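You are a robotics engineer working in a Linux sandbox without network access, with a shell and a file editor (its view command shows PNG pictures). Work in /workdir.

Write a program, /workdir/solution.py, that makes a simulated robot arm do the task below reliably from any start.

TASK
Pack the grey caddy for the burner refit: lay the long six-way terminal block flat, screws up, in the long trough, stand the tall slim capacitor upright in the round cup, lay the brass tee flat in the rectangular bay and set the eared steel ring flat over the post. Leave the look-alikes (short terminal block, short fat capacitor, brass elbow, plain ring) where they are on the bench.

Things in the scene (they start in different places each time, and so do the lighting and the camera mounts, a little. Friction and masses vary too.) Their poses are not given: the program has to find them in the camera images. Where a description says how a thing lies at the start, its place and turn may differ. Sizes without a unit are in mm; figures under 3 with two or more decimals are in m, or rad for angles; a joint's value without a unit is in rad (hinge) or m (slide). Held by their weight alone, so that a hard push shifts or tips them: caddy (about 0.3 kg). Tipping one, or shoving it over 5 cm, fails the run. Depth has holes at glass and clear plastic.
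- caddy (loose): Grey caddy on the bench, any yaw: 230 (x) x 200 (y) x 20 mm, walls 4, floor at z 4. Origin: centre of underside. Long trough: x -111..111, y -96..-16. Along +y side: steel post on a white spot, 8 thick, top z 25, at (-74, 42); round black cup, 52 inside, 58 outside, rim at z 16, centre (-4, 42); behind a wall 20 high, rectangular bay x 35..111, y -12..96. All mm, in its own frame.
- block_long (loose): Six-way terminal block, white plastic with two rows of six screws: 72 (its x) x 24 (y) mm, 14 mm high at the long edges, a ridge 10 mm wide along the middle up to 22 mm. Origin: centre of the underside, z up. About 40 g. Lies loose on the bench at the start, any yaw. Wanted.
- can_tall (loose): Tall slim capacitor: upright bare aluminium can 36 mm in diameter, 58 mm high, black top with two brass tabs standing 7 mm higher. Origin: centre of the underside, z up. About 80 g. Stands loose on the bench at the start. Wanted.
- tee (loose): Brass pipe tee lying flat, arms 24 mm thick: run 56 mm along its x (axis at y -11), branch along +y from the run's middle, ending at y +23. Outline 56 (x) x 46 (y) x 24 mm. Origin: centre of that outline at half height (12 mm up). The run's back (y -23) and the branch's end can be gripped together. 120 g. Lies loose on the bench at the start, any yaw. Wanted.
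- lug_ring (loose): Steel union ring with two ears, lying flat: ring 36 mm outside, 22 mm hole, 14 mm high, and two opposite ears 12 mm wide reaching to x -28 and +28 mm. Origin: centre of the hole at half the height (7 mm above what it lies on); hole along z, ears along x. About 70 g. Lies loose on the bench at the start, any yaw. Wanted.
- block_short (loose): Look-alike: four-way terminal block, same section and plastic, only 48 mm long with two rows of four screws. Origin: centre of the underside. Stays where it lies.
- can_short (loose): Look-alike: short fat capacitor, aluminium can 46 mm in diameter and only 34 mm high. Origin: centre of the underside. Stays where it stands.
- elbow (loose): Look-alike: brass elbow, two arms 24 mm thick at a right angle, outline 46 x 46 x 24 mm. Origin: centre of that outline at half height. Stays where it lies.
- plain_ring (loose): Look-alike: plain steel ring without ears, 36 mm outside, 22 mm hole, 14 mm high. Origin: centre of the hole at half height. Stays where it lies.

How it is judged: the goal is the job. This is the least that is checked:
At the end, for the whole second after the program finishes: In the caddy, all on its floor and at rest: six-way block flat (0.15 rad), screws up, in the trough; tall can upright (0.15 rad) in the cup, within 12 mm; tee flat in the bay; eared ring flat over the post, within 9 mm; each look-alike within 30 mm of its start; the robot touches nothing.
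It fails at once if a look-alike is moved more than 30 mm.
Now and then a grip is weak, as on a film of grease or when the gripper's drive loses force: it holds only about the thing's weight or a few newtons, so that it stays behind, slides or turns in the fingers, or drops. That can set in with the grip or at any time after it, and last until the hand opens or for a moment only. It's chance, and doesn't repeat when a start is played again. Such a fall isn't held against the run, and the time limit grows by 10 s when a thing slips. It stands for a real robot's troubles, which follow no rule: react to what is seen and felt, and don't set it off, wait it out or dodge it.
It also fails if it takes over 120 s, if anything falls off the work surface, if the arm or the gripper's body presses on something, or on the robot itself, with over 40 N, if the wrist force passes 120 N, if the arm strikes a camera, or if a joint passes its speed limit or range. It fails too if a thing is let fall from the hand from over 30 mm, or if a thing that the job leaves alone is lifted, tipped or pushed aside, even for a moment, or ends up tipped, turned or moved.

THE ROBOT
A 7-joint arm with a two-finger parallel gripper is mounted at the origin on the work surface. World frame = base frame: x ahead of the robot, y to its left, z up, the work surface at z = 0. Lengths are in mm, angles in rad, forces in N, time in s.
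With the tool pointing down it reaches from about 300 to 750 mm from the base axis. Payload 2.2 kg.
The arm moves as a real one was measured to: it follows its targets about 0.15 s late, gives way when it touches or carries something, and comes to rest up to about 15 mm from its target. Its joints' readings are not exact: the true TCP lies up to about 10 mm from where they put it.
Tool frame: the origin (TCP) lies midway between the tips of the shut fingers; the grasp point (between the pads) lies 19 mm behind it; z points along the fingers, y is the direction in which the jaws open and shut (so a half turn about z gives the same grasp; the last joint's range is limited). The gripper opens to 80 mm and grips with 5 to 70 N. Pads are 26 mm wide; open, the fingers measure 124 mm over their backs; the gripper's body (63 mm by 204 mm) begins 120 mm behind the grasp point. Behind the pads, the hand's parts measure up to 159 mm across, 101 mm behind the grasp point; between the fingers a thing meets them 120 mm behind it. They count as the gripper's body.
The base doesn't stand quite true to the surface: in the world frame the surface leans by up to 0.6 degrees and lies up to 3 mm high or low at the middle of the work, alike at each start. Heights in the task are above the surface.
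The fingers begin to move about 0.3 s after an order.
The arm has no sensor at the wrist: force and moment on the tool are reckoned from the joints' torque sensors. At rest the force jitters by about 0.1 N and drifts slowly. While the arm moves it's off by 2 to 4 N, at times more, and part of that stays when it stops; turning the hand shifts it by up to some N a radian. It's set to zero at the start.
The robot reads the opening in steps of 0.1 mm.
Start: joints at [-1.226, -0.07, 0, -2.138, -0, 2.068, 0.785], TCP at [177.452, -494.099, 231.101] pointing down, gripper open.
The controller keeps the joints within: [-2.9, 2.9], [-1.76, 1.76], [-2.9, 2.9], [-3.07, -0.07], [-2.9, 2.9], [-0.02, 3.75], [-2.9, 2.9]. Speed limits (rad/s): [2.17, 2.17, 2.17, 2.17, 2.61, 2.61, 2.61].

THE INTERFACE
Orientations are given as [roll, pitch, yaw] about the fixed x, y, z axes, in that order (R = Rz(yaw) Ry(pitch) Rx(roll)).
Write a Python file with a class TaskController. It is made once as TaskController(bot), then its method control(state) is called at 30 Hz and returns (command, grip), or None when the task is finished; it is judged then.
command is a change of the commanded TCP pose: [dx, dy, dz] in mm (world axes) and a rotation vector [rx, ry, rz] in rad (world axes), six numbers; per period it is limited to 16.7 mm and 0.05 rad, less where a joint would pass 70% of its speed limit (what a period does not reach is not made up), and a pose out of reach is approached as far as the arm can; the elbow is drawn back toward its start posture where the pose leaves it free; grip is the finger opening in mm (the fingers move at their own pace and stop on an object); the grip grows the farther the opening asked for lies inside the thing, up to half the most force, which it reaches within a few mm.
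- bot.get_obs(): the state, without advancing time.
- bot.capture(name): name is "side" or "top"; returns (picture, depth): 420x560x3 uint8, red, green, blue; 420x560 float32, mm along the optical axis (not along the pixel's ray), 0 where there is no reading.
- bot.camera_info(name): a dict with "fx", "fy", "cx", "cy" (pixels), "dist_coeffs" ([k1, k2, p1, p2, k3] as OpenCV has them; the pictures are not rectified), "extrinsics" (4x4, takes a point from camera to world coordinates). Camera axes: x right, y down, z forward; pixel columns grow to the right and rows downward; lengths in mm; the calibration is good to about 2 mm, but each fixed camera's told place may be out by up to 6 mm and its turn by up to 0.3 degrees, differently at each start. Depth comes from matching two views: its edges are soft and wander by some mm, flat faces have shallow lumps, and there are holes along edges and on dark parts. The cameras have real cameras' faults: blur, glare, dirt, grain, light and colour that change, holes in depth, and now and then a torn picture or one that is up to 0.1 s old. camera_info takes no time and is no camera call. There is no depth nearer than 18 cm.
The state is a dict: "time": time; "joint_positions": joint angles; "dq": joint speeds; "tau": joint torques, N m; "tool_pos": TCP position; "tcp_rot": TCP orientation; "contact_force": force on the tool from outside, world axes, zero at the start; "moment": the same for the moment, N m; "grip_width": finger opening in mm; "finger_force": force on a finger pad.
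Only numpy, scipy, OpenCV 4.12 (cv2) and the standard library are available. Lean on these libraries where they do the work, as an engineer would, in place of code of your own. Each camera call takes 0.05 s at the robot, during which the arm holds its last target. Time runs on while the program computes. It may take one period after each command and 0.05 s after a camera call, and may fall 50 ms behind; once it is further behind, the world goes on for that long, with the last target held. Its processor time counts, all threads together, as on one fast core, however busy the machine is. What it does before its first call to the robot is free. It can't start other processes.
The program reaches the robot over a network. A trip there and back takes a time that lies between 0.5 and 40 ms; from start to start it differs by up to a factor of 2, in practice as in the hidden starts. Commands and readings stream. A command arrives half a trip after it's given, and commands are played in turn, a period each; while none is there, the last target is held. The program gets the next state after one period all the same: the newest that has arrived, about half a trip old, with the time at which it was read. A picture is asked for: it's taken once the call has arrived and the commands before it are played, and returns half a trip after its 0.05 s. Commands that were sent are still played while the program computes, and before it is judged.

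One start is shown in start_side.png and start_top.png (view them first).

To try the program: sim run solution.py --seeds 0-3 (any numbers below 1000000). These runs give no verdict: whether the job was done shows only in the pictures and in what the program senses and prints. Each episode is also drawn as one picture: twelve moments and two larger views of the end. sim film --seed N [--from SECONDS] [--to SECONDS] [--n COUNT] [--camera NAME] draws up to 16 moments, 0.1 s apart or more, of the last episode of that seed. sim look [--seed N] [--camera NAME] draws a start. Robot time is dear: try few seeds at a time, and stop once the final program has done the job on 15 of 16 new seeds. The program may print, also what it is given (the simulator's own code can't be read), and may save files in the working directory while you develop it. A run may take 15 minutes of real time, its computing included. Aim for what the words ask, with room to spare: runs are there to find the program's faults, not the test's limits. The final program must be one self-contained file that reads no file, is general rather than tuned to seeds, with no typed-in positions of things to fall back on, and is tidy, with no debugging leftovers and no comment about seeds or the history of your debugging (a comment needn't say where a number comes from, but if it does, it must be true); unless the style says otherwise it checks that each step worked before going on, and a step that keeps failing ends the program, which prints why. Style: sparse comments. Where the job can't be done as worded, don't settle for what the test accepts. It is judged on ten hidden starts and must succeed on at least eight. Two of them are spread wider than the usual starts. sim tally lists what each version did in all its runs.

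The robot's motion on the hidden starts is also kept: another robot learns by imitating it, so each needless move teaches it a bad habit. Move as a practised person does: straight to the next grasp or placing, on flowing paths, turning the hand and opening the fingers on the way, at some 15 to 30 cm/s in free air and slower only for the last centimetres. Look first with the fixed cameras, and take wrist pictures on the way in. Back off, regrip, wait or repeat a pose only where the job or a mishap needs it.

View /workdir/start_side.png

View /workdir/start_top.png

```bash
cd /workdir; ls -la; sim --help; nproc; python3 -c "import cv2,scipy,numpy;print(cv2.__version__,scipy.__version__,numpy.__version__)"; python3 -c "import matplotlib"
```

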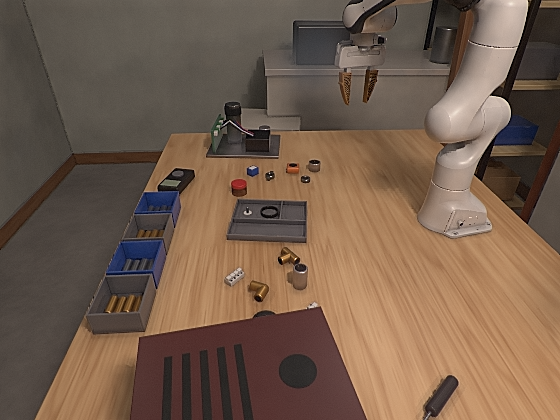

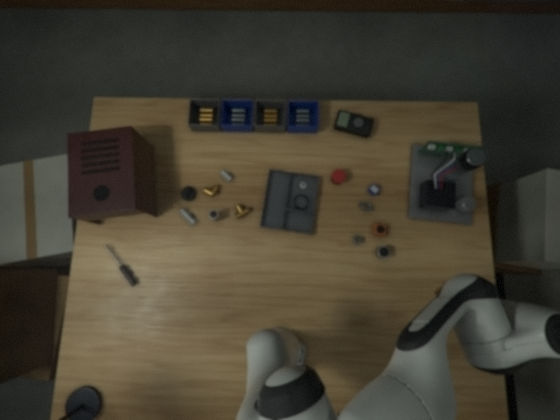

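```text
total 592
drwxr-xr-x  3 agent agent   4096 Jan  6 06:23 .
drwxr-xr-x 23 root  root    4096 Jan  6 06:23 ..
drwxr-xr-x  2 agent agent   4096 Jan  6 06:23 pics
-rw-r--r--  1 agent agent 321456 Jan  1  1970 start_side.png
-rw-r--r--  1 agent agent 269713 Jan  1  1970 start_top.png
usage: sim [-h] {run,look,film,tally} ...

positional arguments:
  {run,look,film,tally}

options:
  -h, --help            show this help message and exit
4
4.12.0 1.16.1 2.3.5
Traceback (most recent call last):
  File "<string>", line 1, in <module>
    import matplotlib
ModuleNotFoundError: No module named 'matplotlib'
```

```bash
cd /workdir; for c in run look film tally; do sim $c --help; done; ls pics
cat > cap.py <<'E'
import numpy as np, pickle, os, time
class TaskController:
    def __init__(s,bot):
        s.bot=bot; s.n=0
    def control(s,st):
        b=s.bot
        d={'st':st}
        for c in('side','top'):
            d[c]=[b.capture(c) for _ in range(4)]
            d[c+'_info']=b.camera_info(c)
        os.makedirs('data',exist_ok=True)
        k=0
        while os.path.exists(f'data/c{k}.pkl'):k+=1
        pickle.dump(d,open(f'data/c{k}.pkl','wb'))
        print(k,st,d['side_info'],d['top_info'],b.get_obs()['time'])
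        return None
E
time sim run cap.py --seeds 0-0
```

```text
usage: sim run [-h] [--seeds SEEDS] [--film] program

positional arguments:
  program

options:
  -h, --help     show this help message and exit
  --seeds SEEDS
  --film
usage: sim look [-h] [--seed SEED] [--camera CAMERA]

options:
  -h, --help       show this help message and exit
  --seed SEED
  --camera CAMERA
usage: sim film [-h] [--seed SEED] [--from START] [--to STOP] [--n N]
                [--camera CAMERA]

options:
  -h, --help       show this help message and exit
  --seed SEED
  --from START
  --to STOP
  --n N
  --camera CAMERA
usage: sim tally [-h] [program]

positional arguments:
  program

options:
  -h, --help  show this help message and exit
seed 0: ran (1.73 s)
  peaks (forces smoothed over 0.04 s; joint_speed as a share of its limit): {'wrist_N': 0.09, 'joint_speed': 0.0}
  printed:
    0 {'time': 0.0, 'joint_positions': array([-1.22601348e+00, -6.67270075e-02,  2.59438840e-05, -2.13771718e+00,
           -1.69744688e-07,  2.06797942e+00,  7.85025355e-01]), 'dq': array([-1.42144102e-03, -2.35579378e-05, -1.50870984e-03,  5.85575205e-04,
            5.92363593e-04,  2.52274753e-03,  1.21118262e-04]), 'tau': array([-3.21263665e-01, -2.85589141e+01, -3.22549835e-01,  2.31445529e+01,
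            5.54050763e-01,  2.48237239e+00, -1.45350236e-02]), 'tool_pos': array([ 177.40051104, -493.93704909,  229.46229334]), 'tcp_rot': array([ 3.14159070e+00,  3.01076080e-03, -1.22601288e+00]), 'contact_force': array([0., 0., 0.]), 'moment': array([-0.00146942, -0.00095048, -0.00221025]), 'finger_force': 0.0, 'grip_width': 80.514} {'fx': 377.475, 'fy': 377.06666666666666, 'cx': 287.94083333333333, 'cy': 210.02499999999998, 'dist_coeffs': array([-5.457e-02,  6.415e-02,  2.800e-04, -1.000e-05, -2.073e-02]), 'extrinsics': array([[-9.97770647e-01,  2.74383600e-02, -6.08348011e-02,
             5.74412545e+02],
           [ 6.59590555e-02,  5.44171769e-01, -8.36377001e-01,
             9.30807762e+02],
           [ 1.01557681e-02, -8.38525027e-01, -5.44768427e-01,
             6.65673478e+02],
           [ 0.00000000e+00,  0.00000000e+00,  0.00000000e+00,
             1.00000000e+00]])} {'fx': 304.71000000000004, 'fy': 304.71000000000004, 'cx': 283.5833333333333, 'cy': 213.18666666666667, 'dist_coeffs': array([0., 0., 0., 0., 0.]), 'extrinsics': array([[-2.59079793e-02, -9.77106533e-01,  2.11167233e-01,
             2.61732365e+02],
           [-9.99629412e-01,  2.70880869e-02,  2.69723937e-03,
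            -3.11086111e+01],
           [-8.35560656e-03, -2.11019097e-01, -9.77446226e-01,
             1.16102265e+03],
           [ 0.00000000e+00,  0.00000000e+00,  0.00000000e+00,
             1.00000000e+00]])} 0.4333
1 run

real	0m17.442s
user	0m0.062s
sys	0m0.030s
```

```bash
cd /workdir; sed -i 's/print(k,st.*/print(k)/' cap.py; time sim run cap.py --seeds 1-11 | grep -v peaks; ls data pics
cat > v.py <<'E'
import pickle,cv2,numpy as np,sys
d=pickle.load(open('data/c0.pkl','rb'))
rows=[]
for c in('side','top'):
    im,dp=d[c][0]
    H=np.array(d[c+'_info']['extrinsics']);i=d[c+'_info']
    u,v=np.meshgrid(np.arange(560),np.arange(420))
    K=np.array([[i['fx'],0,i['cx']],[0,i['fy'],i['cy']],[0,0,1]])
    n=cv2.undistortPoints(np.stack([u,v],-1).reshape(-1,1,2).astype(np.float32),K,i['dist_coeffs']).reshape(420,560,2)
    P=np.dstack([n*dp[...,None],dp])@H[:3,:3].T+H[:3,3]
    z=cv2.applyColorMap(np.clip((P[...,2]+15)*3,0,255).astype(np.uint8),cv2.COLORMAP_TURBO);z[dp==0]=0
    r=np.hstack([im[...,::-1],z]);rows.append(r)
cv2.imwrite('o.png',cv2.resize(np.vstack(rows),None,fx=1.7,fy=1.7,interpolation=cv2.INTER_CUBIC))
E
python3 v.py
```

View /workdir/o.png

```text
seed 1: ran (1.72 s)
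  printed:
    4
seed 2: ran (1.72 s)
  printed:
    2
seed 3: ran (1.72 s)
  printed:
    3
seed 4: ran (1.72 s)
  printed:
    1
seed 5: ran (1.72 s)
  printed:
    6
seed 6: ran (1.73 s)
  printed:
    5
seed 7: ran (1.73 s)
  printed:
    7
seed 8: ran (1.72 s)
  printed:
    8
seed 9: ran (1.73 s)
  printed:
    9
seed 10: ran (1.72 s)
  printed:
    10
seed 11: ran (1.72 s)
  printed:
    11
11 run
data:
c0.pkl
c1.pkl
c10.pkl
c11.pkl
c2.pkl
c3.pkl
c4.pkl
c5.pkl
c6.pkl
c7.pkl
c8.pkl
c9.pkl

pics:

real	0m54.583s
user	0m0.080s
sys	0m0.021s
```

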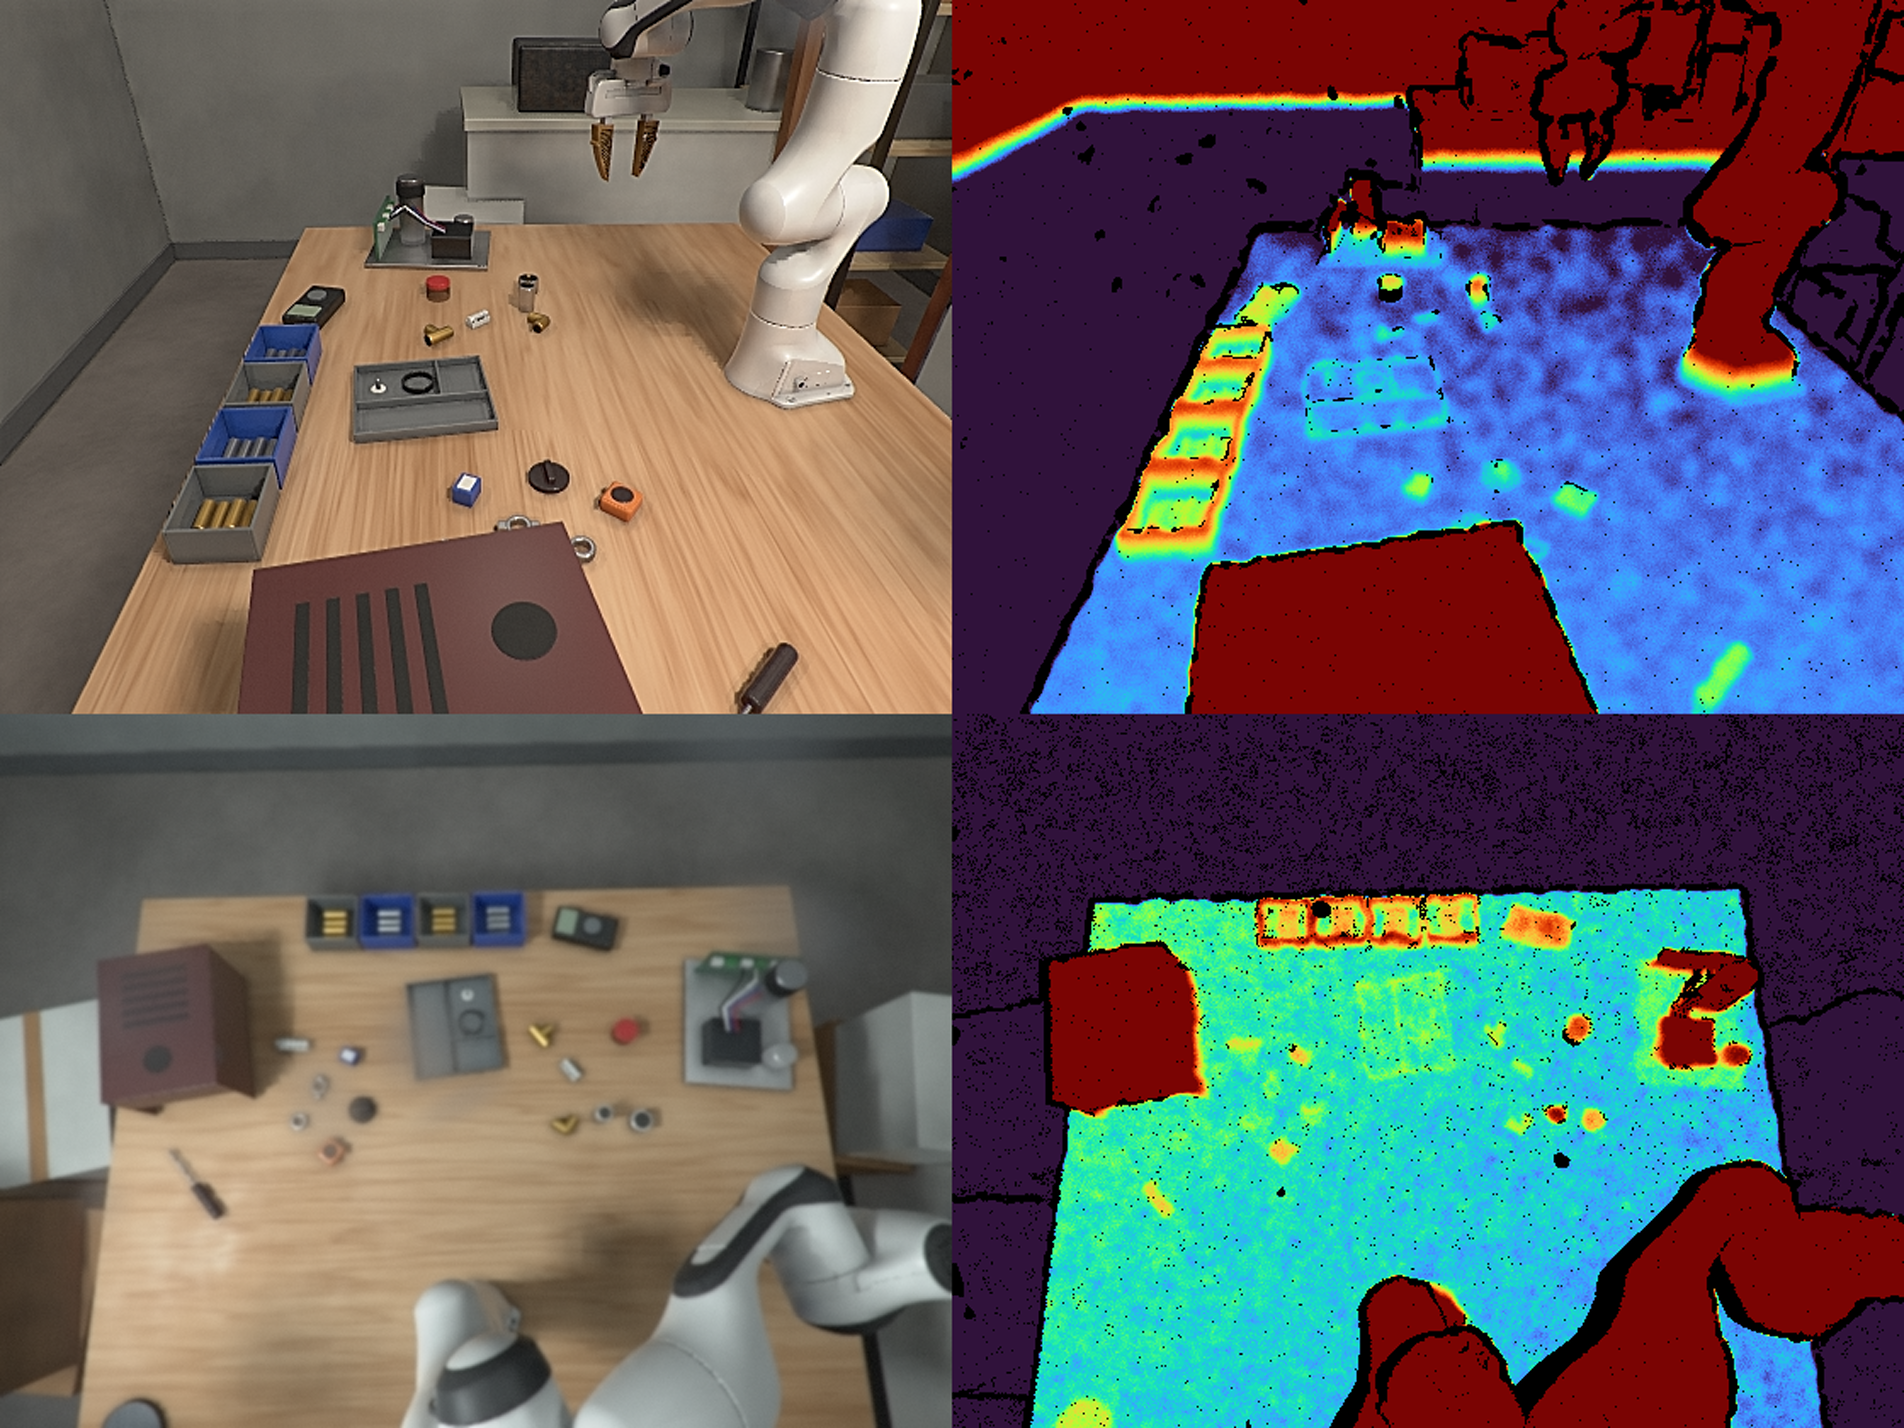

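```bash
cd /workdir; cat > u.py <<'E'
import pickle,cv2,numpy as np,sys
def load(k): return pickle.load(open(f'data/c{k}.pkl','rb'))
def Kof(i): return np.array([[i['fx'],0,i['cx']],[0,i['fy'],i['cy']],[0,0,1]])
def proj(i,P):
    H=np.linalg.inv(np.array(i['extrinsics']));Q=P.reshape(-1,3)@H[:3,:3].T+H[:3,3]
    x,y=Q[:,0]/Q[:,2],Q[:,1]/Q[:,2];k1,k2,p1,p2,k3=i['dist_coeffs'];r=x*x+y*y;f=1+k1*r+k2*r*r+k3*r**3
    return np.stack([(x*f+2*p1*x*y+p2*(r+2*x*x))*i['fx']+i['cx'],(y*f+p1*(r+2*y*y)+2*p2*x*y)*i['fy']+i['cy']],-1).reshape(P.shape[:-1]+(2,))
def ortho(i,im,z=0,s=1.,x=(750,250),y=(520,-520)):
    Y,X=np.meshgrid(np.arange(y[0],y[1],-s),np.arange(x[0],x[1],-s))
    uv=proj(i,np.dstack([X,Y,X*0+z])).astype(np.float32)
    return cv2.remap(im,uv[...,0],uv[...,1],cv2.INTER_CUBIC)
def cloud(i,dp):
    H=np.array(i['extrinsics'])
    u,v=np.meshgrid(np.arange(560),np.arange(420))
    n=cv2.undistortPoints(np.stack([u,v],-1).reshape(-1,1,2).astype(np.float32),Kof(i),i['dist_coeffs']).reshape(420,560,2)
    return np.dstack([n*dp[...,None],dp])@H[:3,:3].T+H[:3,3]
E
cat > v.py <<'E'
from u import *
for g in range(3):
  rows=[]
  for k in range(g*4,g*4+4):
    d=load(k)
    rows.append(np.hstack([ortho(d[c+'_info'],np.mean([a[0] for a in d[c]],0).astype(np.uint8),10,1.1)[...,::-1] for c in('top','side')]))
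    print(k,np.round(d['top_info']['extrinsics'][:3,3]),np.round(d['side_info']['extrinsics'][:3,3]),d['top_info']['fx'],d['side_info']['fx'])
  cv2.imwrite(f'o{g}.png',np.vstack(rows))
E
python3 v.py
```

View /workdir/o0.png

View /workdir/o1.png

View /workdir/o2.png

```text
0 [ 262.  -31. 1161.] [574. 931. 666.] 304.71000000000004 377.475
1 [ 245.  -34. 1185.] [589. 918. 695.] 304.71000000000004 377.475
2 [ 255.   -4. 1188.] [570. 949. 702.] 304.71000000000004 377.475
3 [ 268.  -21. 1188.] [554. 955. 666.] 304.71000000000004 377.475
4 [ 244.  -21. 1182.] [574. 945. 680.] 304.71000000000004 377.475
5 [ 281.  -35. 1176.] [574. 931. 679.] 304.71000000000004 377.475
6 [ 254.   -9. 1173.] [557. 942. 685.] 304.71000000000004 377.475
7 [ 241.  -30. 1166.] [556. 926. 686.] 304.71000000000004 377.475
8 [ 276.  -12. 1178.] [589. 932. 704.] 304.71000000000004 377.475
9 [ 254.  -21. 1187.] [587. 947. 689.] 304.71000000000004 377.475
10 [ 281.  -30. 1193.] [591. 949. 705.] 304.71000000000004 377.475
11 [ 251.  -29. 1193.] [581. 928. 708.] 304.71000000000004 377.475
```

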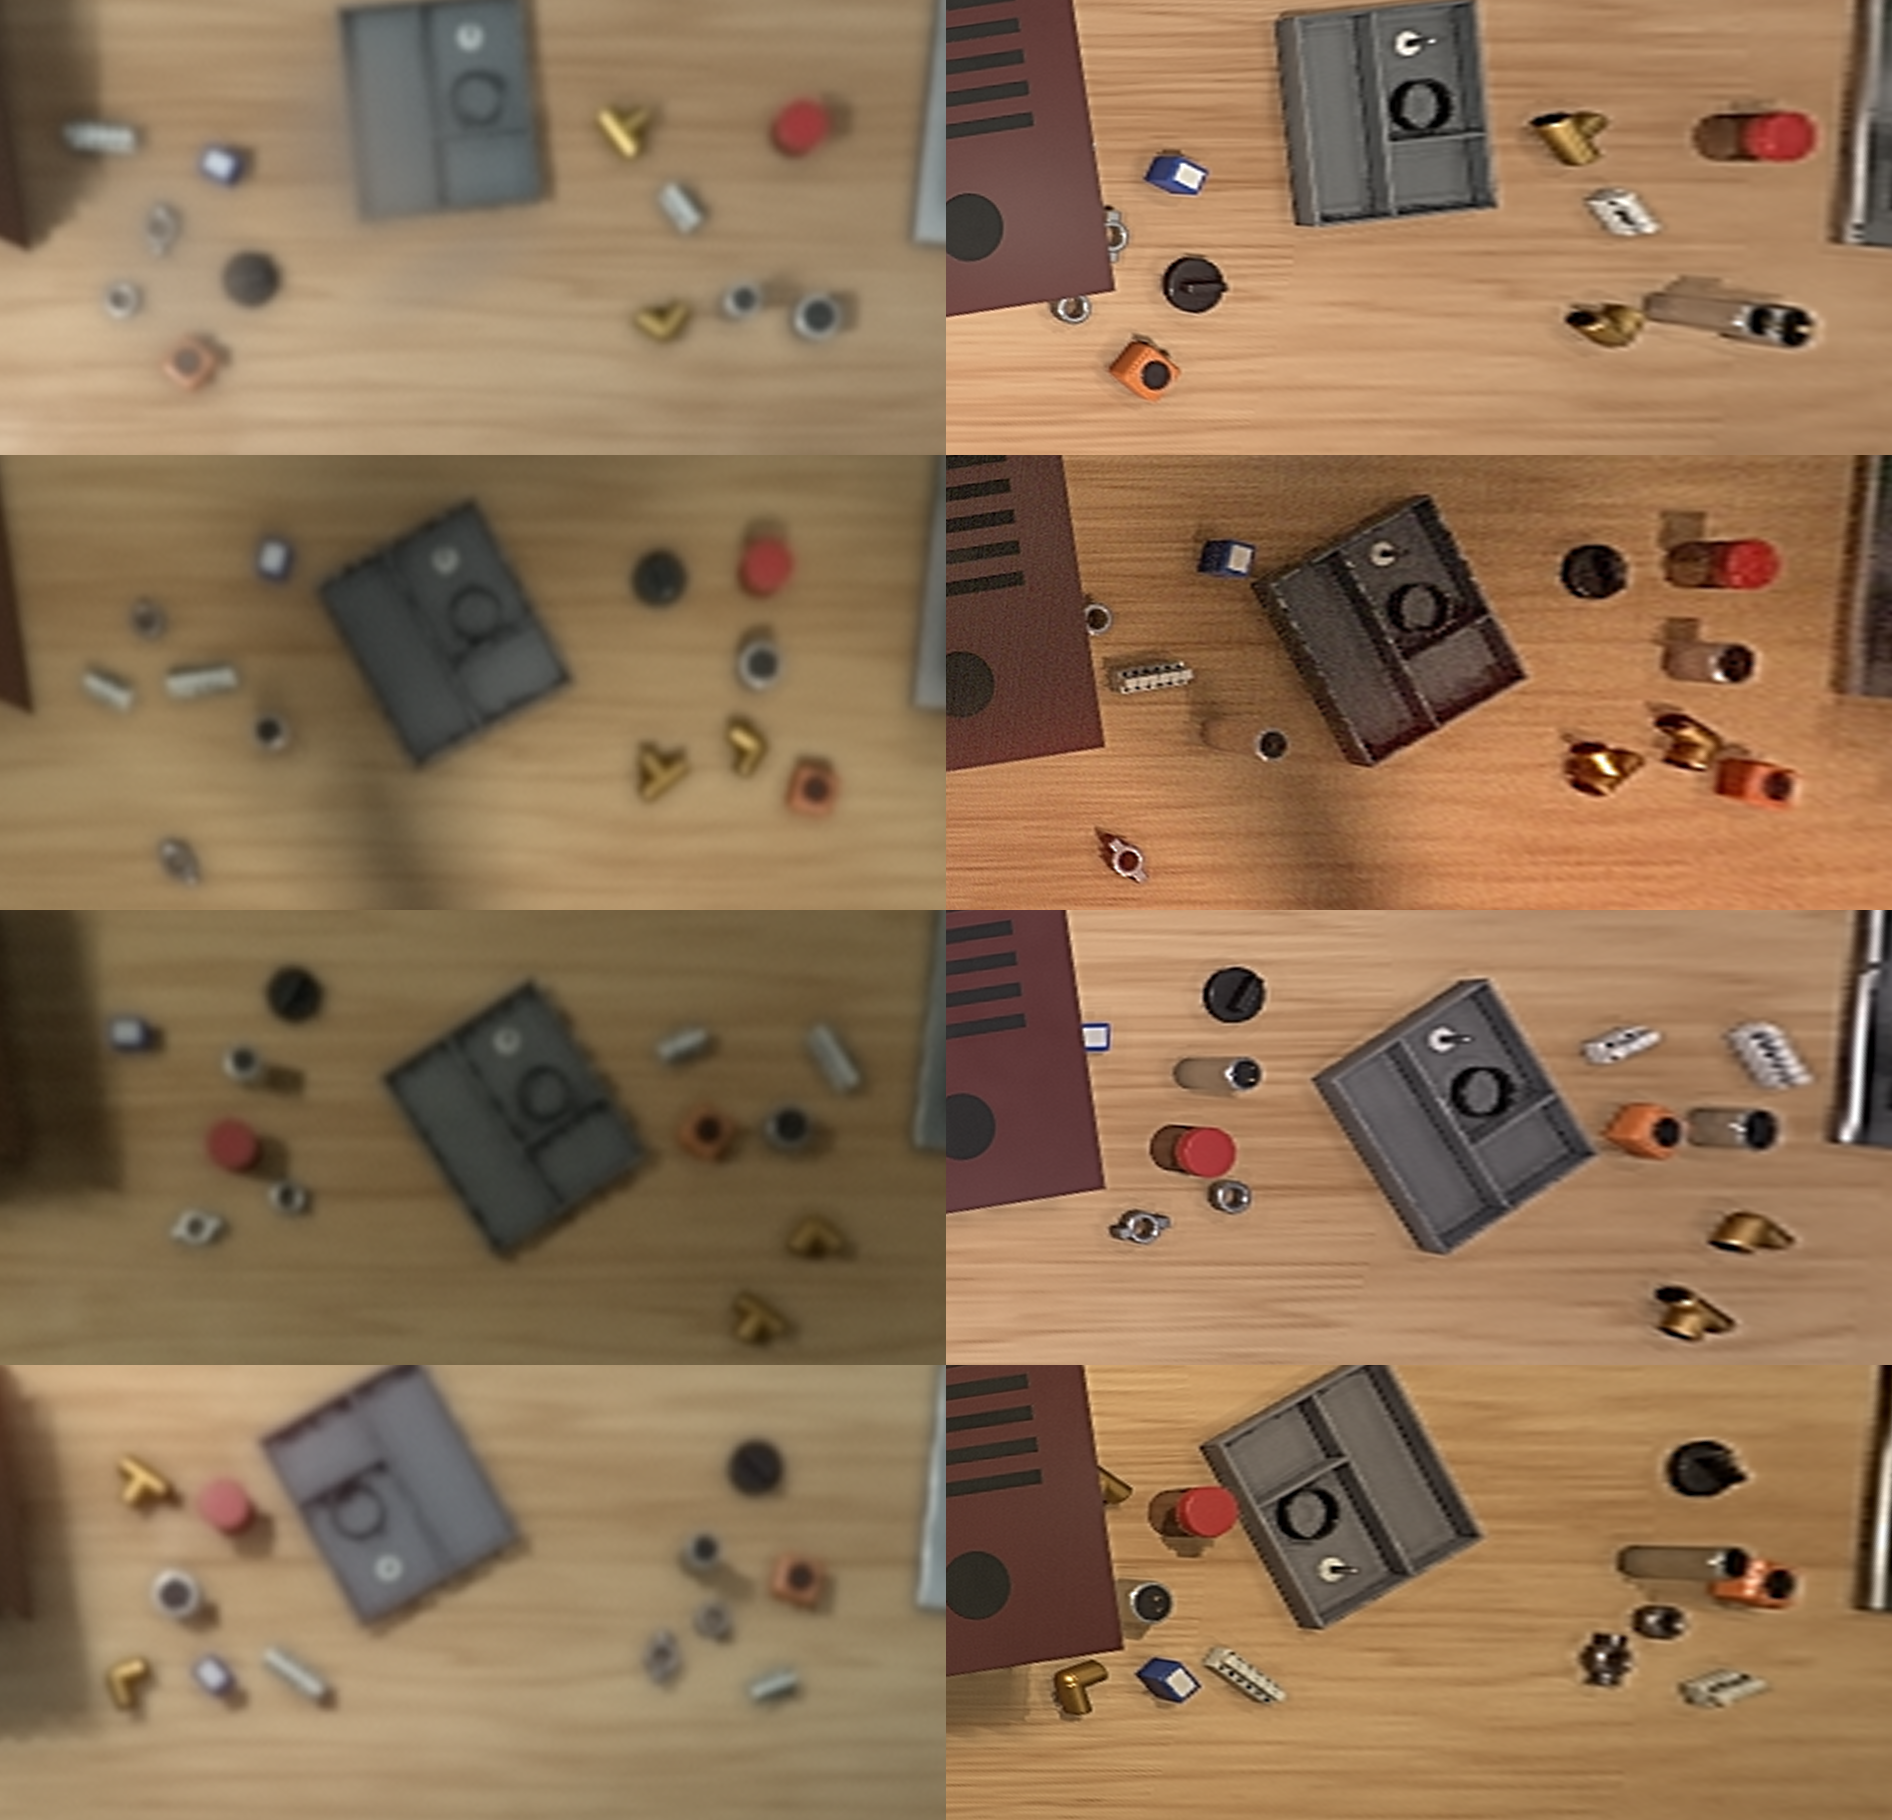

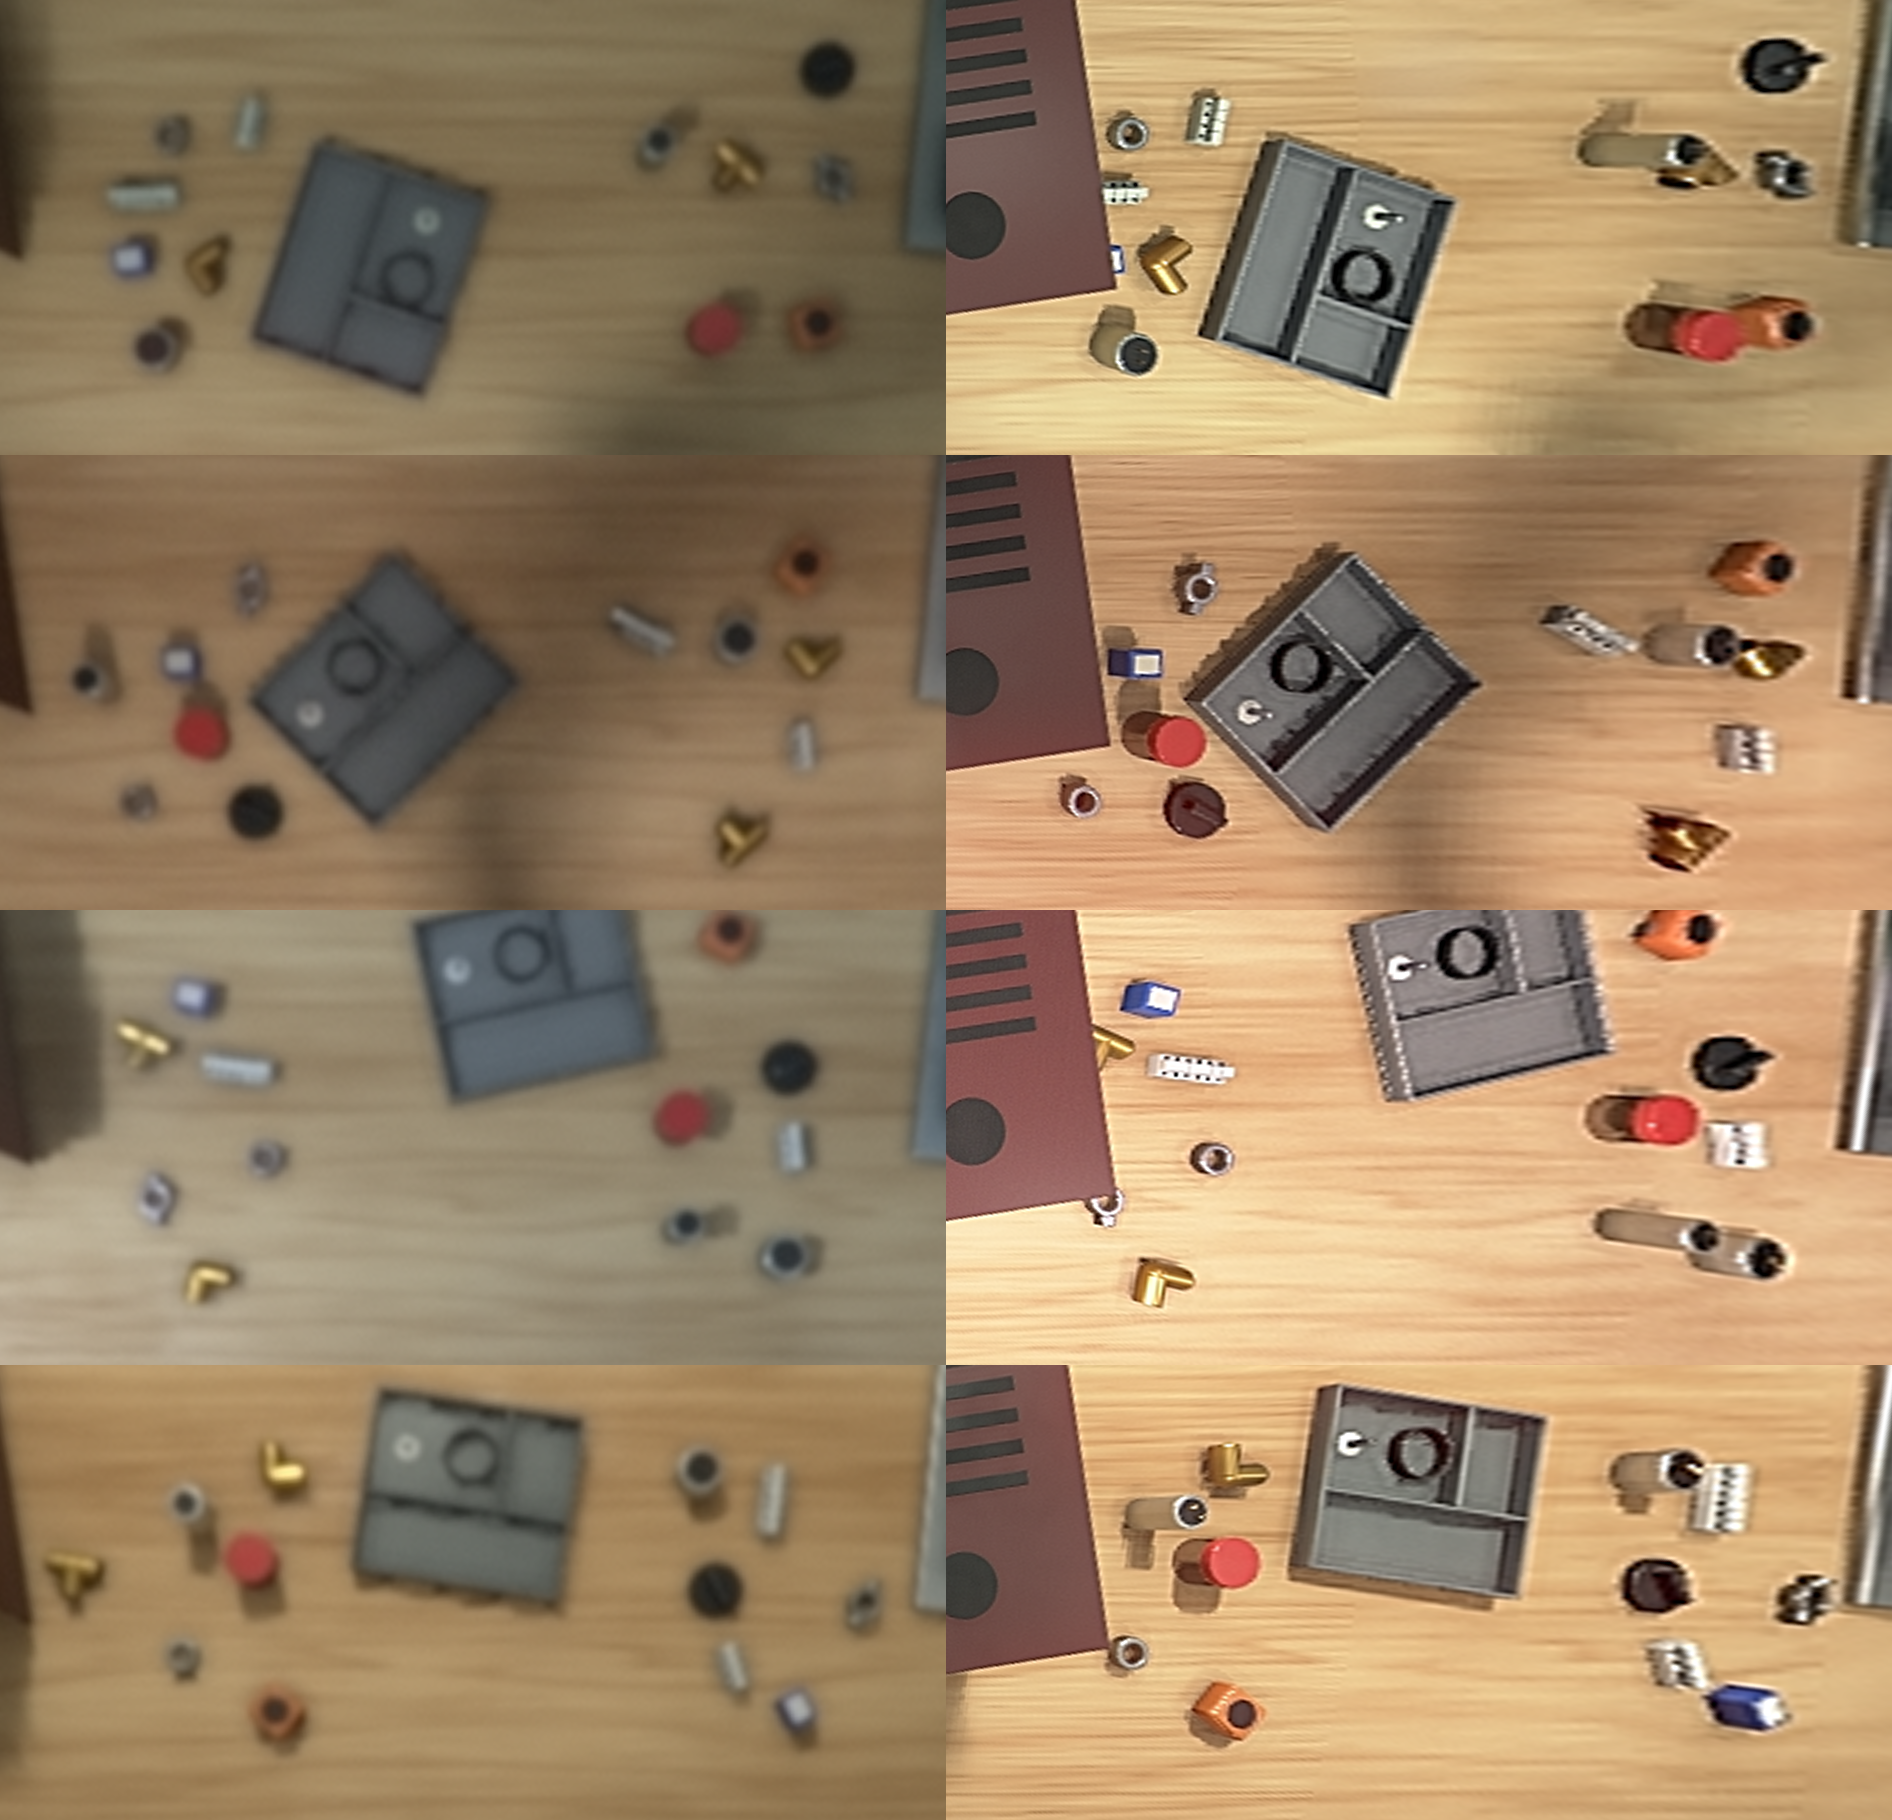

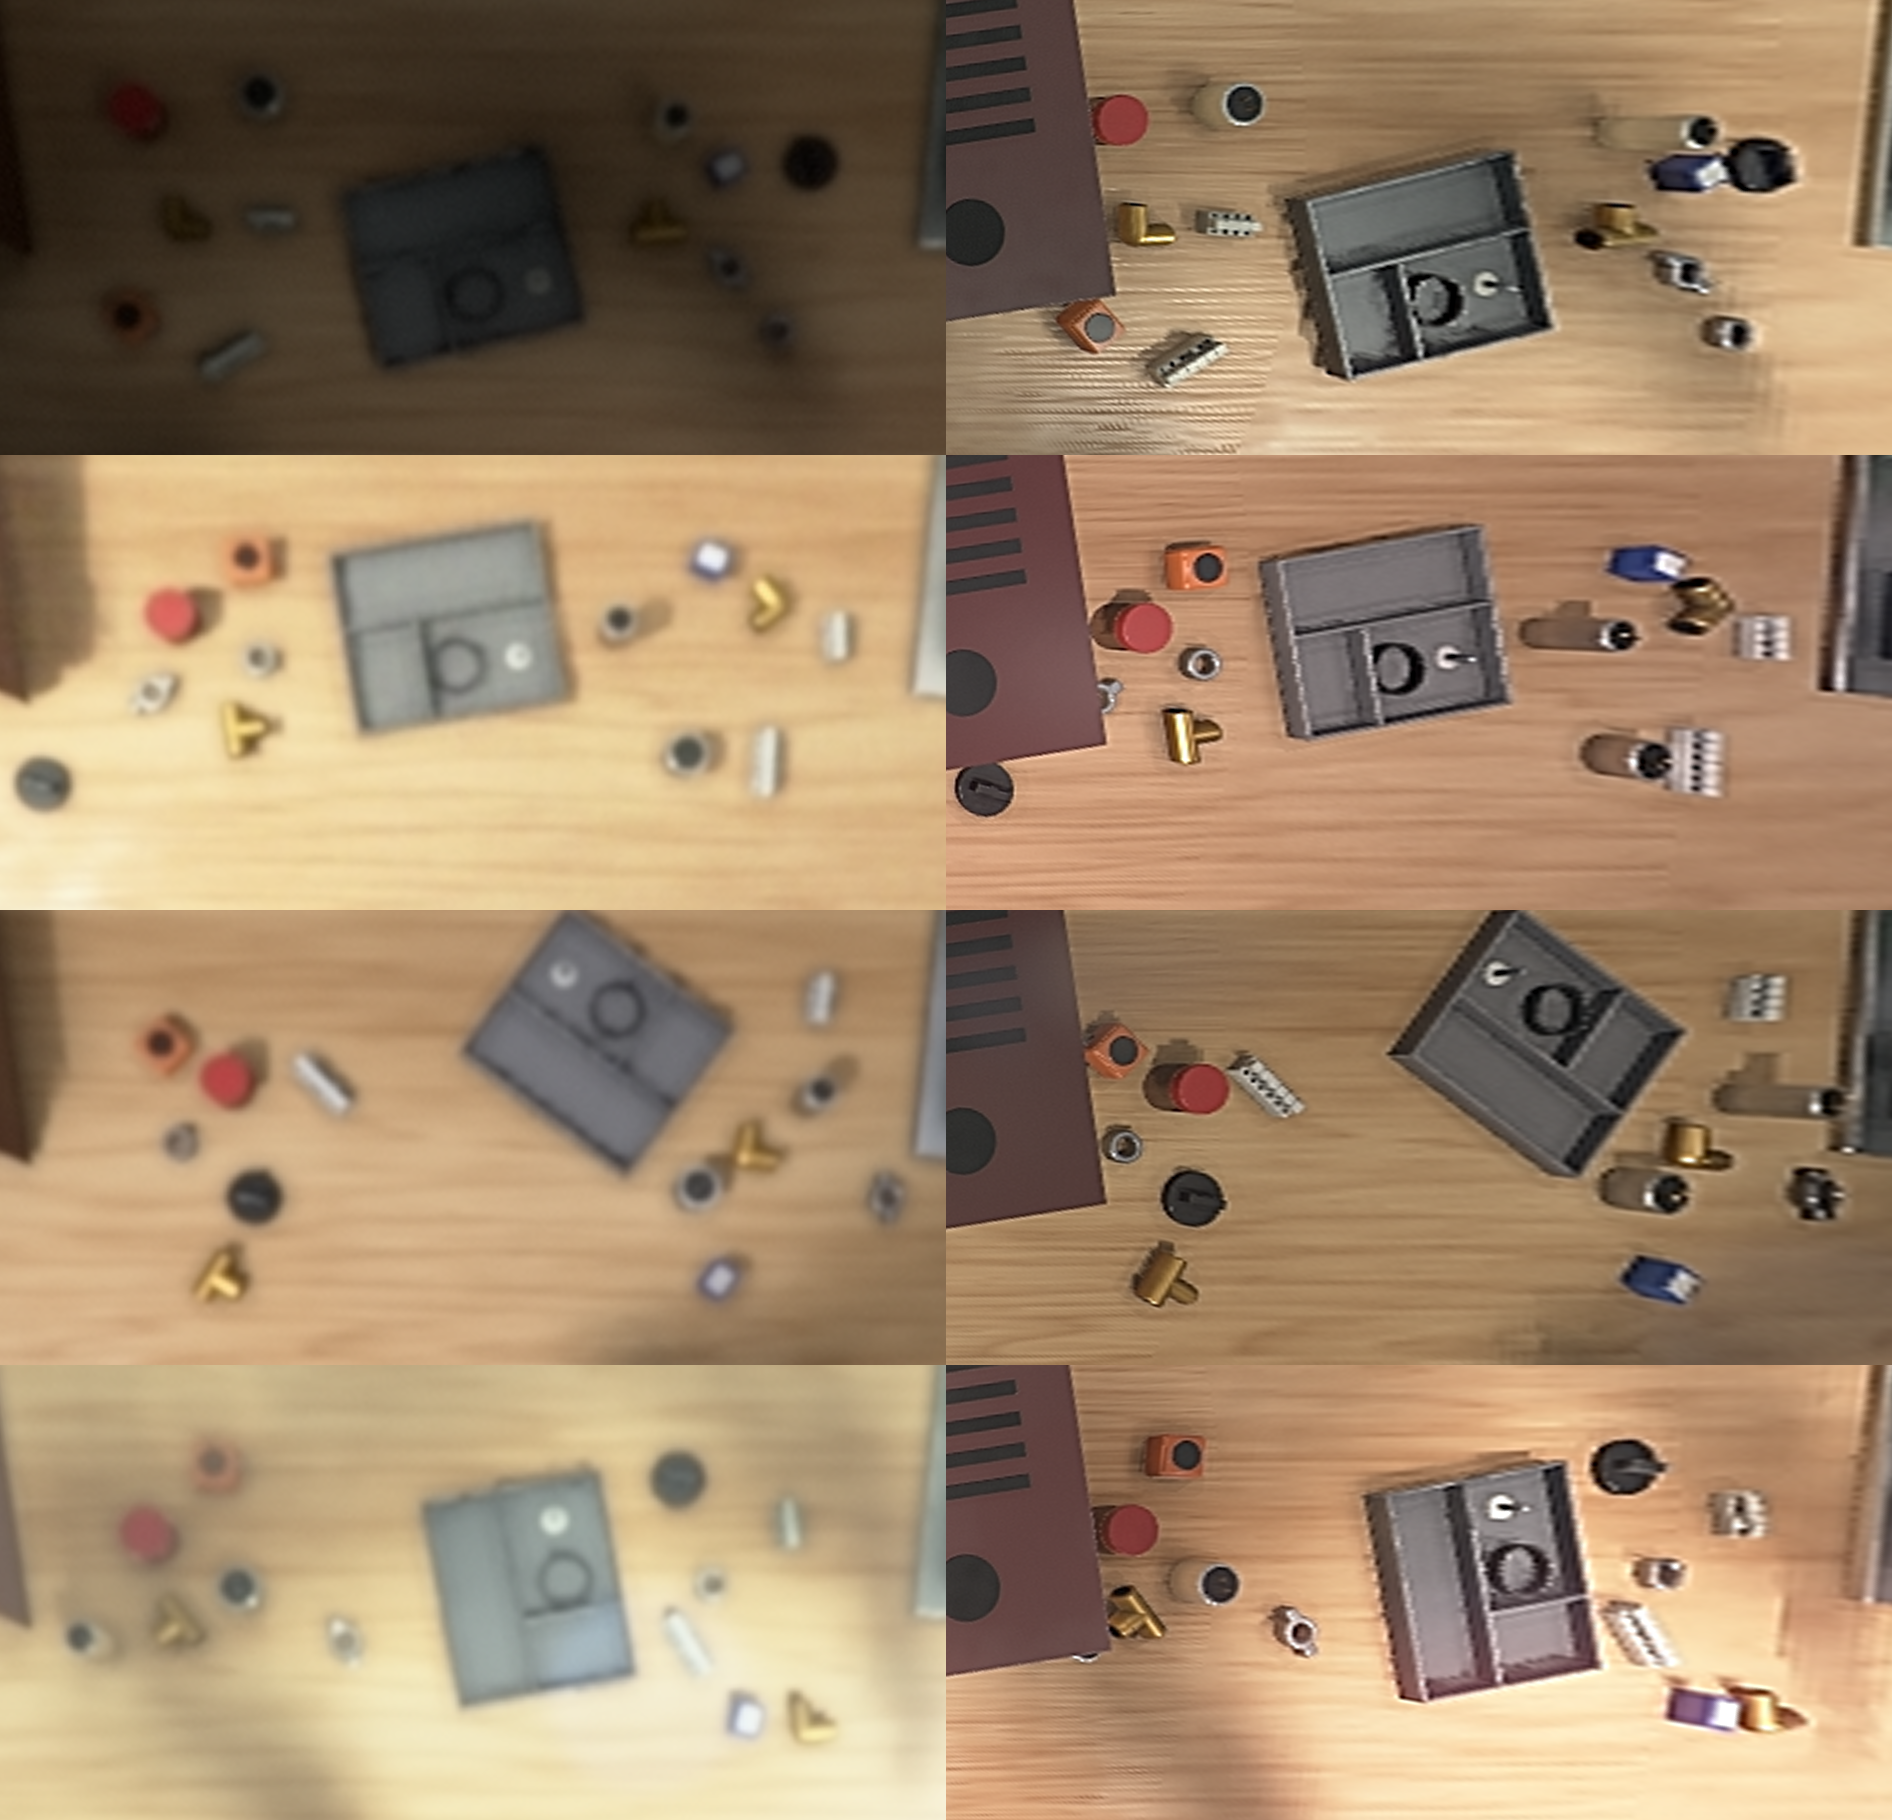

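```bash
cd /workdir; cat > v.py <<'E'
from u import *
for k in range(12):
    d=load(k);out=[]
    for c in('top','side'):
        dp=np.stack([a[1] for a in d[c]]);m=(dp>0);a=dp.sum(0)/np.maximum(m.sum(0),1)
        P=cloud(d[c+'_info'],a);ok=(m.all(0))&(P[...,0]>200)&(P[...,0]<740)&(abs(P[...,1])<450)&(P[...,2]<60)
        Q=P[ok];A=np.c_[(Q[:,0]-500)/1000,Q[:,1]/1000,np.ones(len(Q))];w=np.ones(len(Q),bool)
        for _ in range(6):
            s=np.linalg.lstsq(A[w],Q[w,2],rcond=None)[0];r=Q[:,2]-A@s;w=abs(r)<2*r[w].std()
        out.append((s.round(1),r[w].std().round(2),np.median(dp.std(0)[ok]).round(2)))
        if c=='top':
            B=P[(a>0)&(P[...,1]>400)&(P[...,2]>100)&(P[...,0]>350)];box=np.percentile(B,[1,99],axis=0).round()
            B=P[(a>0)&(P[...,1]<-450)&(P[...,2]>70)&(P[...,2]<200)&(P[...,0]>450)];b2=np.percentile(B,[1,99],axis=0).round()
    print(k,out,box.ravel(),b2.ravel())
E
python3 v.py
cat > ex.py <<'E'
import numpy as np, pickle, os
from scipy.spatial.transform import Rotation as R
class TaskController:
    def __init__(s,bot):
        s.bot=bot; s.g=None; s.log=[]; s.shots=[]
    def control(s,st):
        s.st=st
        if s.g is None:
            s.p=st['tool_pos'].copy(); s.yaw=st['tcp_rot'][2]; s.grip=80; s.g=s.run()
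        r=next(s.g,None)
        s.log.append((st,s.p.copy(),s.yaw,s.grip))
        if r is None:
            k=0
            while os.path.exists(f'data/e{k}.pkl'):k+=1
            pickle.dump(dict(log=s.log,shots=s.shots,side_info=s.bot.camera_info('side'),top_info=s.bot.camera_info('top')),open(f'data/e{k}.pkl','wb'))
        return r
    def go(s,p,yaw,v=250,wait=20):
        p0,y0=s.p.copy(),s.yaw;p=np.array(p,float)
        n=int(max(np.linalg.norm(p-p0)/v*1.5,abs(yaw-y0)*1.2,.4)*30)
        for i in range(1,n+1):
            u=i/n;u=u*u*(3-2*u);q=p0+(p-p0)*u;y=y0+(yaw-y0)*u
            c=np.r_[q-s.p,0,0,y-s.yaw];s.p,s.yaw=q,y
            yield c,s.grip
        for i in range(wait): yield np.zeros(6),s.grip
    def shot(s):
        s.shots.append(dict(st=s.st,side=s.bot.capture('side'),top=s.bot.capture('top')))
        print(s.p,round(s.yaw,2),(s.st['tool_pos']-s.p).round(1),s.st['tcp_rot'].round(3),s.st['contact_force'].round(1),s.st['grip_width'])
    def run(s):
        s.shot()
        for p,y,g in [((450,-300,120),-1.57,80),((550,-300,90),0,60),((550,0,90),0,60),((550,0,90),1.57,60),((500,300,120),1.57,50),((500,300,120),.7,50),((520,400,380),1.57,80),((520,400,380),1.57,0),((520,400,380),0,80),((520,400,380),.8,80),((350,0,100),1.57,60)]:
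            s.grip=g
            yield from s.go(p,y); s.shot()
        yield from s.go((330,0,25),1.57)
        while s.st['contact_force'][2]<20 and s.p[2]>-40:
            s.p[2]-=.7
            yield np.array([0,0,-.7,0,0,0]),s.grip
        s.shot()
        yield from s.go((330,0,60),1.57)
E
sim run ex.py --seeds 0-0
```

```text
0 [(array([ 9.2,  7.1, 12.1]), np.float64(1.81), np.float32(2.33)), (array([ 3.9,  7.3, -3.5]), np.float64(1.63), np.float32(2.16))] [446. 486. 105. 763. 733. 194.] [ 517. -697.   71.  760. -526.  191.]
1 [(array([7.6, 5.4, 4. ]), np.float64(1.9), np.float32(2.43)), (array([ 5.5,  7.4, -3.7]), np.float64(1.74), np.float32(2.19))] [442. 486. 107. 755. 733. 186.] [ 518. -710.   70.  750. -538.  183.]
2 [(array([11.4,  6.3,  3.2]), np.float64(1.86), np.float32(2.44)), (array([13.1,  8.6,  0.3]), np.float64(1.76), np.float32(2.29))] [448. 493. 105. 764. 741. 187.] [ 531. -705.   70.  766. -537.  184.]
3 [(array([10.1,  3.1,  7.1]), np.float64(1.87), np.float32(2.42)), (array([12.2,  0.8,  8.3]), np.float64(1.75), np.float32(2.28))] [442. 487. 105. 760. 732. 187.] [ 518. -701.   71.  760. -536.  189.]
4 [(array([ 6.4, 10.7, -3.3]), np.float64(2.0), np.float32(2.46)), (array([4. , 4.4, 2.8]), np.float64(1.79), np.float32(2.27))] [ 438.  488.  102. 1444. 1131.  183.] [ 601. -710.   71.  756. -535.  176.]
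5 [(array([ 7.9,  2.3, -0.4]), np.float64(1.89), np.float32(2.39)), (array([11.8,  4.7,  6.3]), np.float64(1.78), np.float32(2.27))] [ 438.  430.  102. 1353. 1106.  180.] [  528. -1150.    70.  1362.  -461.   183.]
6 [(array([10.7,  6.4,  1.5]), np.float64(1.9), np.float32(2.4)), (array([11.4,  6.6, -0.2]), np.float64(1.74), np.float32(2.26))] [445. 491. 106. 758. 736. 184.] [ 522. -704.   70.  755. -539.  181.]
7 [(array([12.7,  4.1,  5.8]), np.float64(1.85), np.float32(2.4)), (array([ 9. ,  5.5, -1.5]), np.float64(1.65), np.float32(2.25))] [438. 489. 105. 755. 734. 189.] [ 519. -696.   70.  758. -532.  187.]
8 [(array([7. , 6.3, 2. ]), np.float64(1.86), np.float32(2.4)), (array([5.8, 1.4, 2.5]), np.float64(1.72), np.float32(2.31))] [ 444.  453.  102. 1358.  757.  186.] [  531. -1162.    71.  1357.  -461.   192.]
9 [(array([10. ,  5.3,  1.7]), np.float64(1.85), np.float32(2.44)), (array([ 5. , 10.5, -6.9]), np.float64(1.7), np.float32(2.28))] [451. 492. 106. 767. 739. 184.] [ 547. -711.   70.  766. -539.  182.]
10 [(array([9.8, 8.6, 8.9]), np.float64(1.83), np.float32(2.44)), (array([4.8, 7.6, 3. ]), np.float64(1.64), np.float32(2.37))] [442. 486. 106. 759. 731. 192.] [ 517. -710.   70.  753. -534.  187.]
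11 [(array([4.7, 5.2, 6.8]), np.float64(2.02), np.float32(2.45)), (array([7.6, 7.7, 3.4]), np.float64(1.65), np.float32(2.23))] [431. 489. 105. 748. 735. 188.] [ 513. -702.   70.  749. -532.  189.]
seed 0: ran (32.57 s)
  peaks (forces smoothed over 0.04 s; joint_speed as a share of its limit): {'wrist_N': 27.73, 'joint_speed': 0.48}
  printed:
    [ 177.40051104 -493.93704909  229.46229334] -1.23 [0. 0. 0.] [ 3.142e+00  3.000e-03 -1.226e+00] [0. 0. 0.] 80.514
    [ 450. -300.  120.] -1.57 [-5.5  4.3 -0.4] [ 3.133  0.015 -1.553] [ 0.9 -0.1 -1.3] 80.00999999999999
    [ 550. -300.   90.] 0.0 [ 0.1 -0.2 -1.1] [ 3.135 -0.013 -0.014] [-6.  -2.2 -0.5] 59.976
    [550.   0.  90.] 0.0 [-0.3 -2.1 -3. ] [3.135 0.024 0.02 ] [-4.  -1.  -0.8] 59.976
    [550.   0.  90.] 1.57 [-0.3 -1.9 -3. ] [-3.118  0.01   1.56 ] [-3.5 -8.6  0.3] 59.976
    [500. 300. 120.] 1.57 [ 0.4  2.1 -1.1] [ 3.127 -0.019  1.587] [-3.6 -9.  -0.2] 50.022
    [500. 300. 120.] 0.7 [ 3.2 -1.  -2. ] [ 3.129 -0.019  0.727] [-6.6 -5.3 -1. ] 50.022
    [520. 400. 380.] 1.57 [ 0.8  3.  -1.3] [ 3.132 -0.016  1.554] [-4.5 -9.9 -1.4] 80.00999999999999
    [520. 400. 380.] 1.57 [ 2.2  1.3 -1.6] [ 3.126 -0.008  1.555] [-4.5 -9.3 -1. ] 8.568
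    [520. 400. 380.] 0.0 [ 3.8 -2.  -1.4] [ 3.138 -0.021  0.024] [-6.1 -1.3 -0.1] 80.00999999999999
    [520. 400. 380.] 0.8 [ 0.   3.3 -1.6] [-3.139 -0.016  0.783] [-5.3 -6.  -0.9] 80.00999999999999
    [350.   0. 100.] 1.57 [-2.7  0.5 -1.1] [-3.113e+00  3.000e-03  1.555e+00] [-4.7 -9.  -0.8] 59.976
    [330.    0.  -12.8] 1.57 [-4.  -1.7 16. ] [-3.13   0.     1.557] [-12.1 -11.5  21.2] 59.85
seed 0 drawn, picture: /workdir/pics/film_13_0.png
1 run
```

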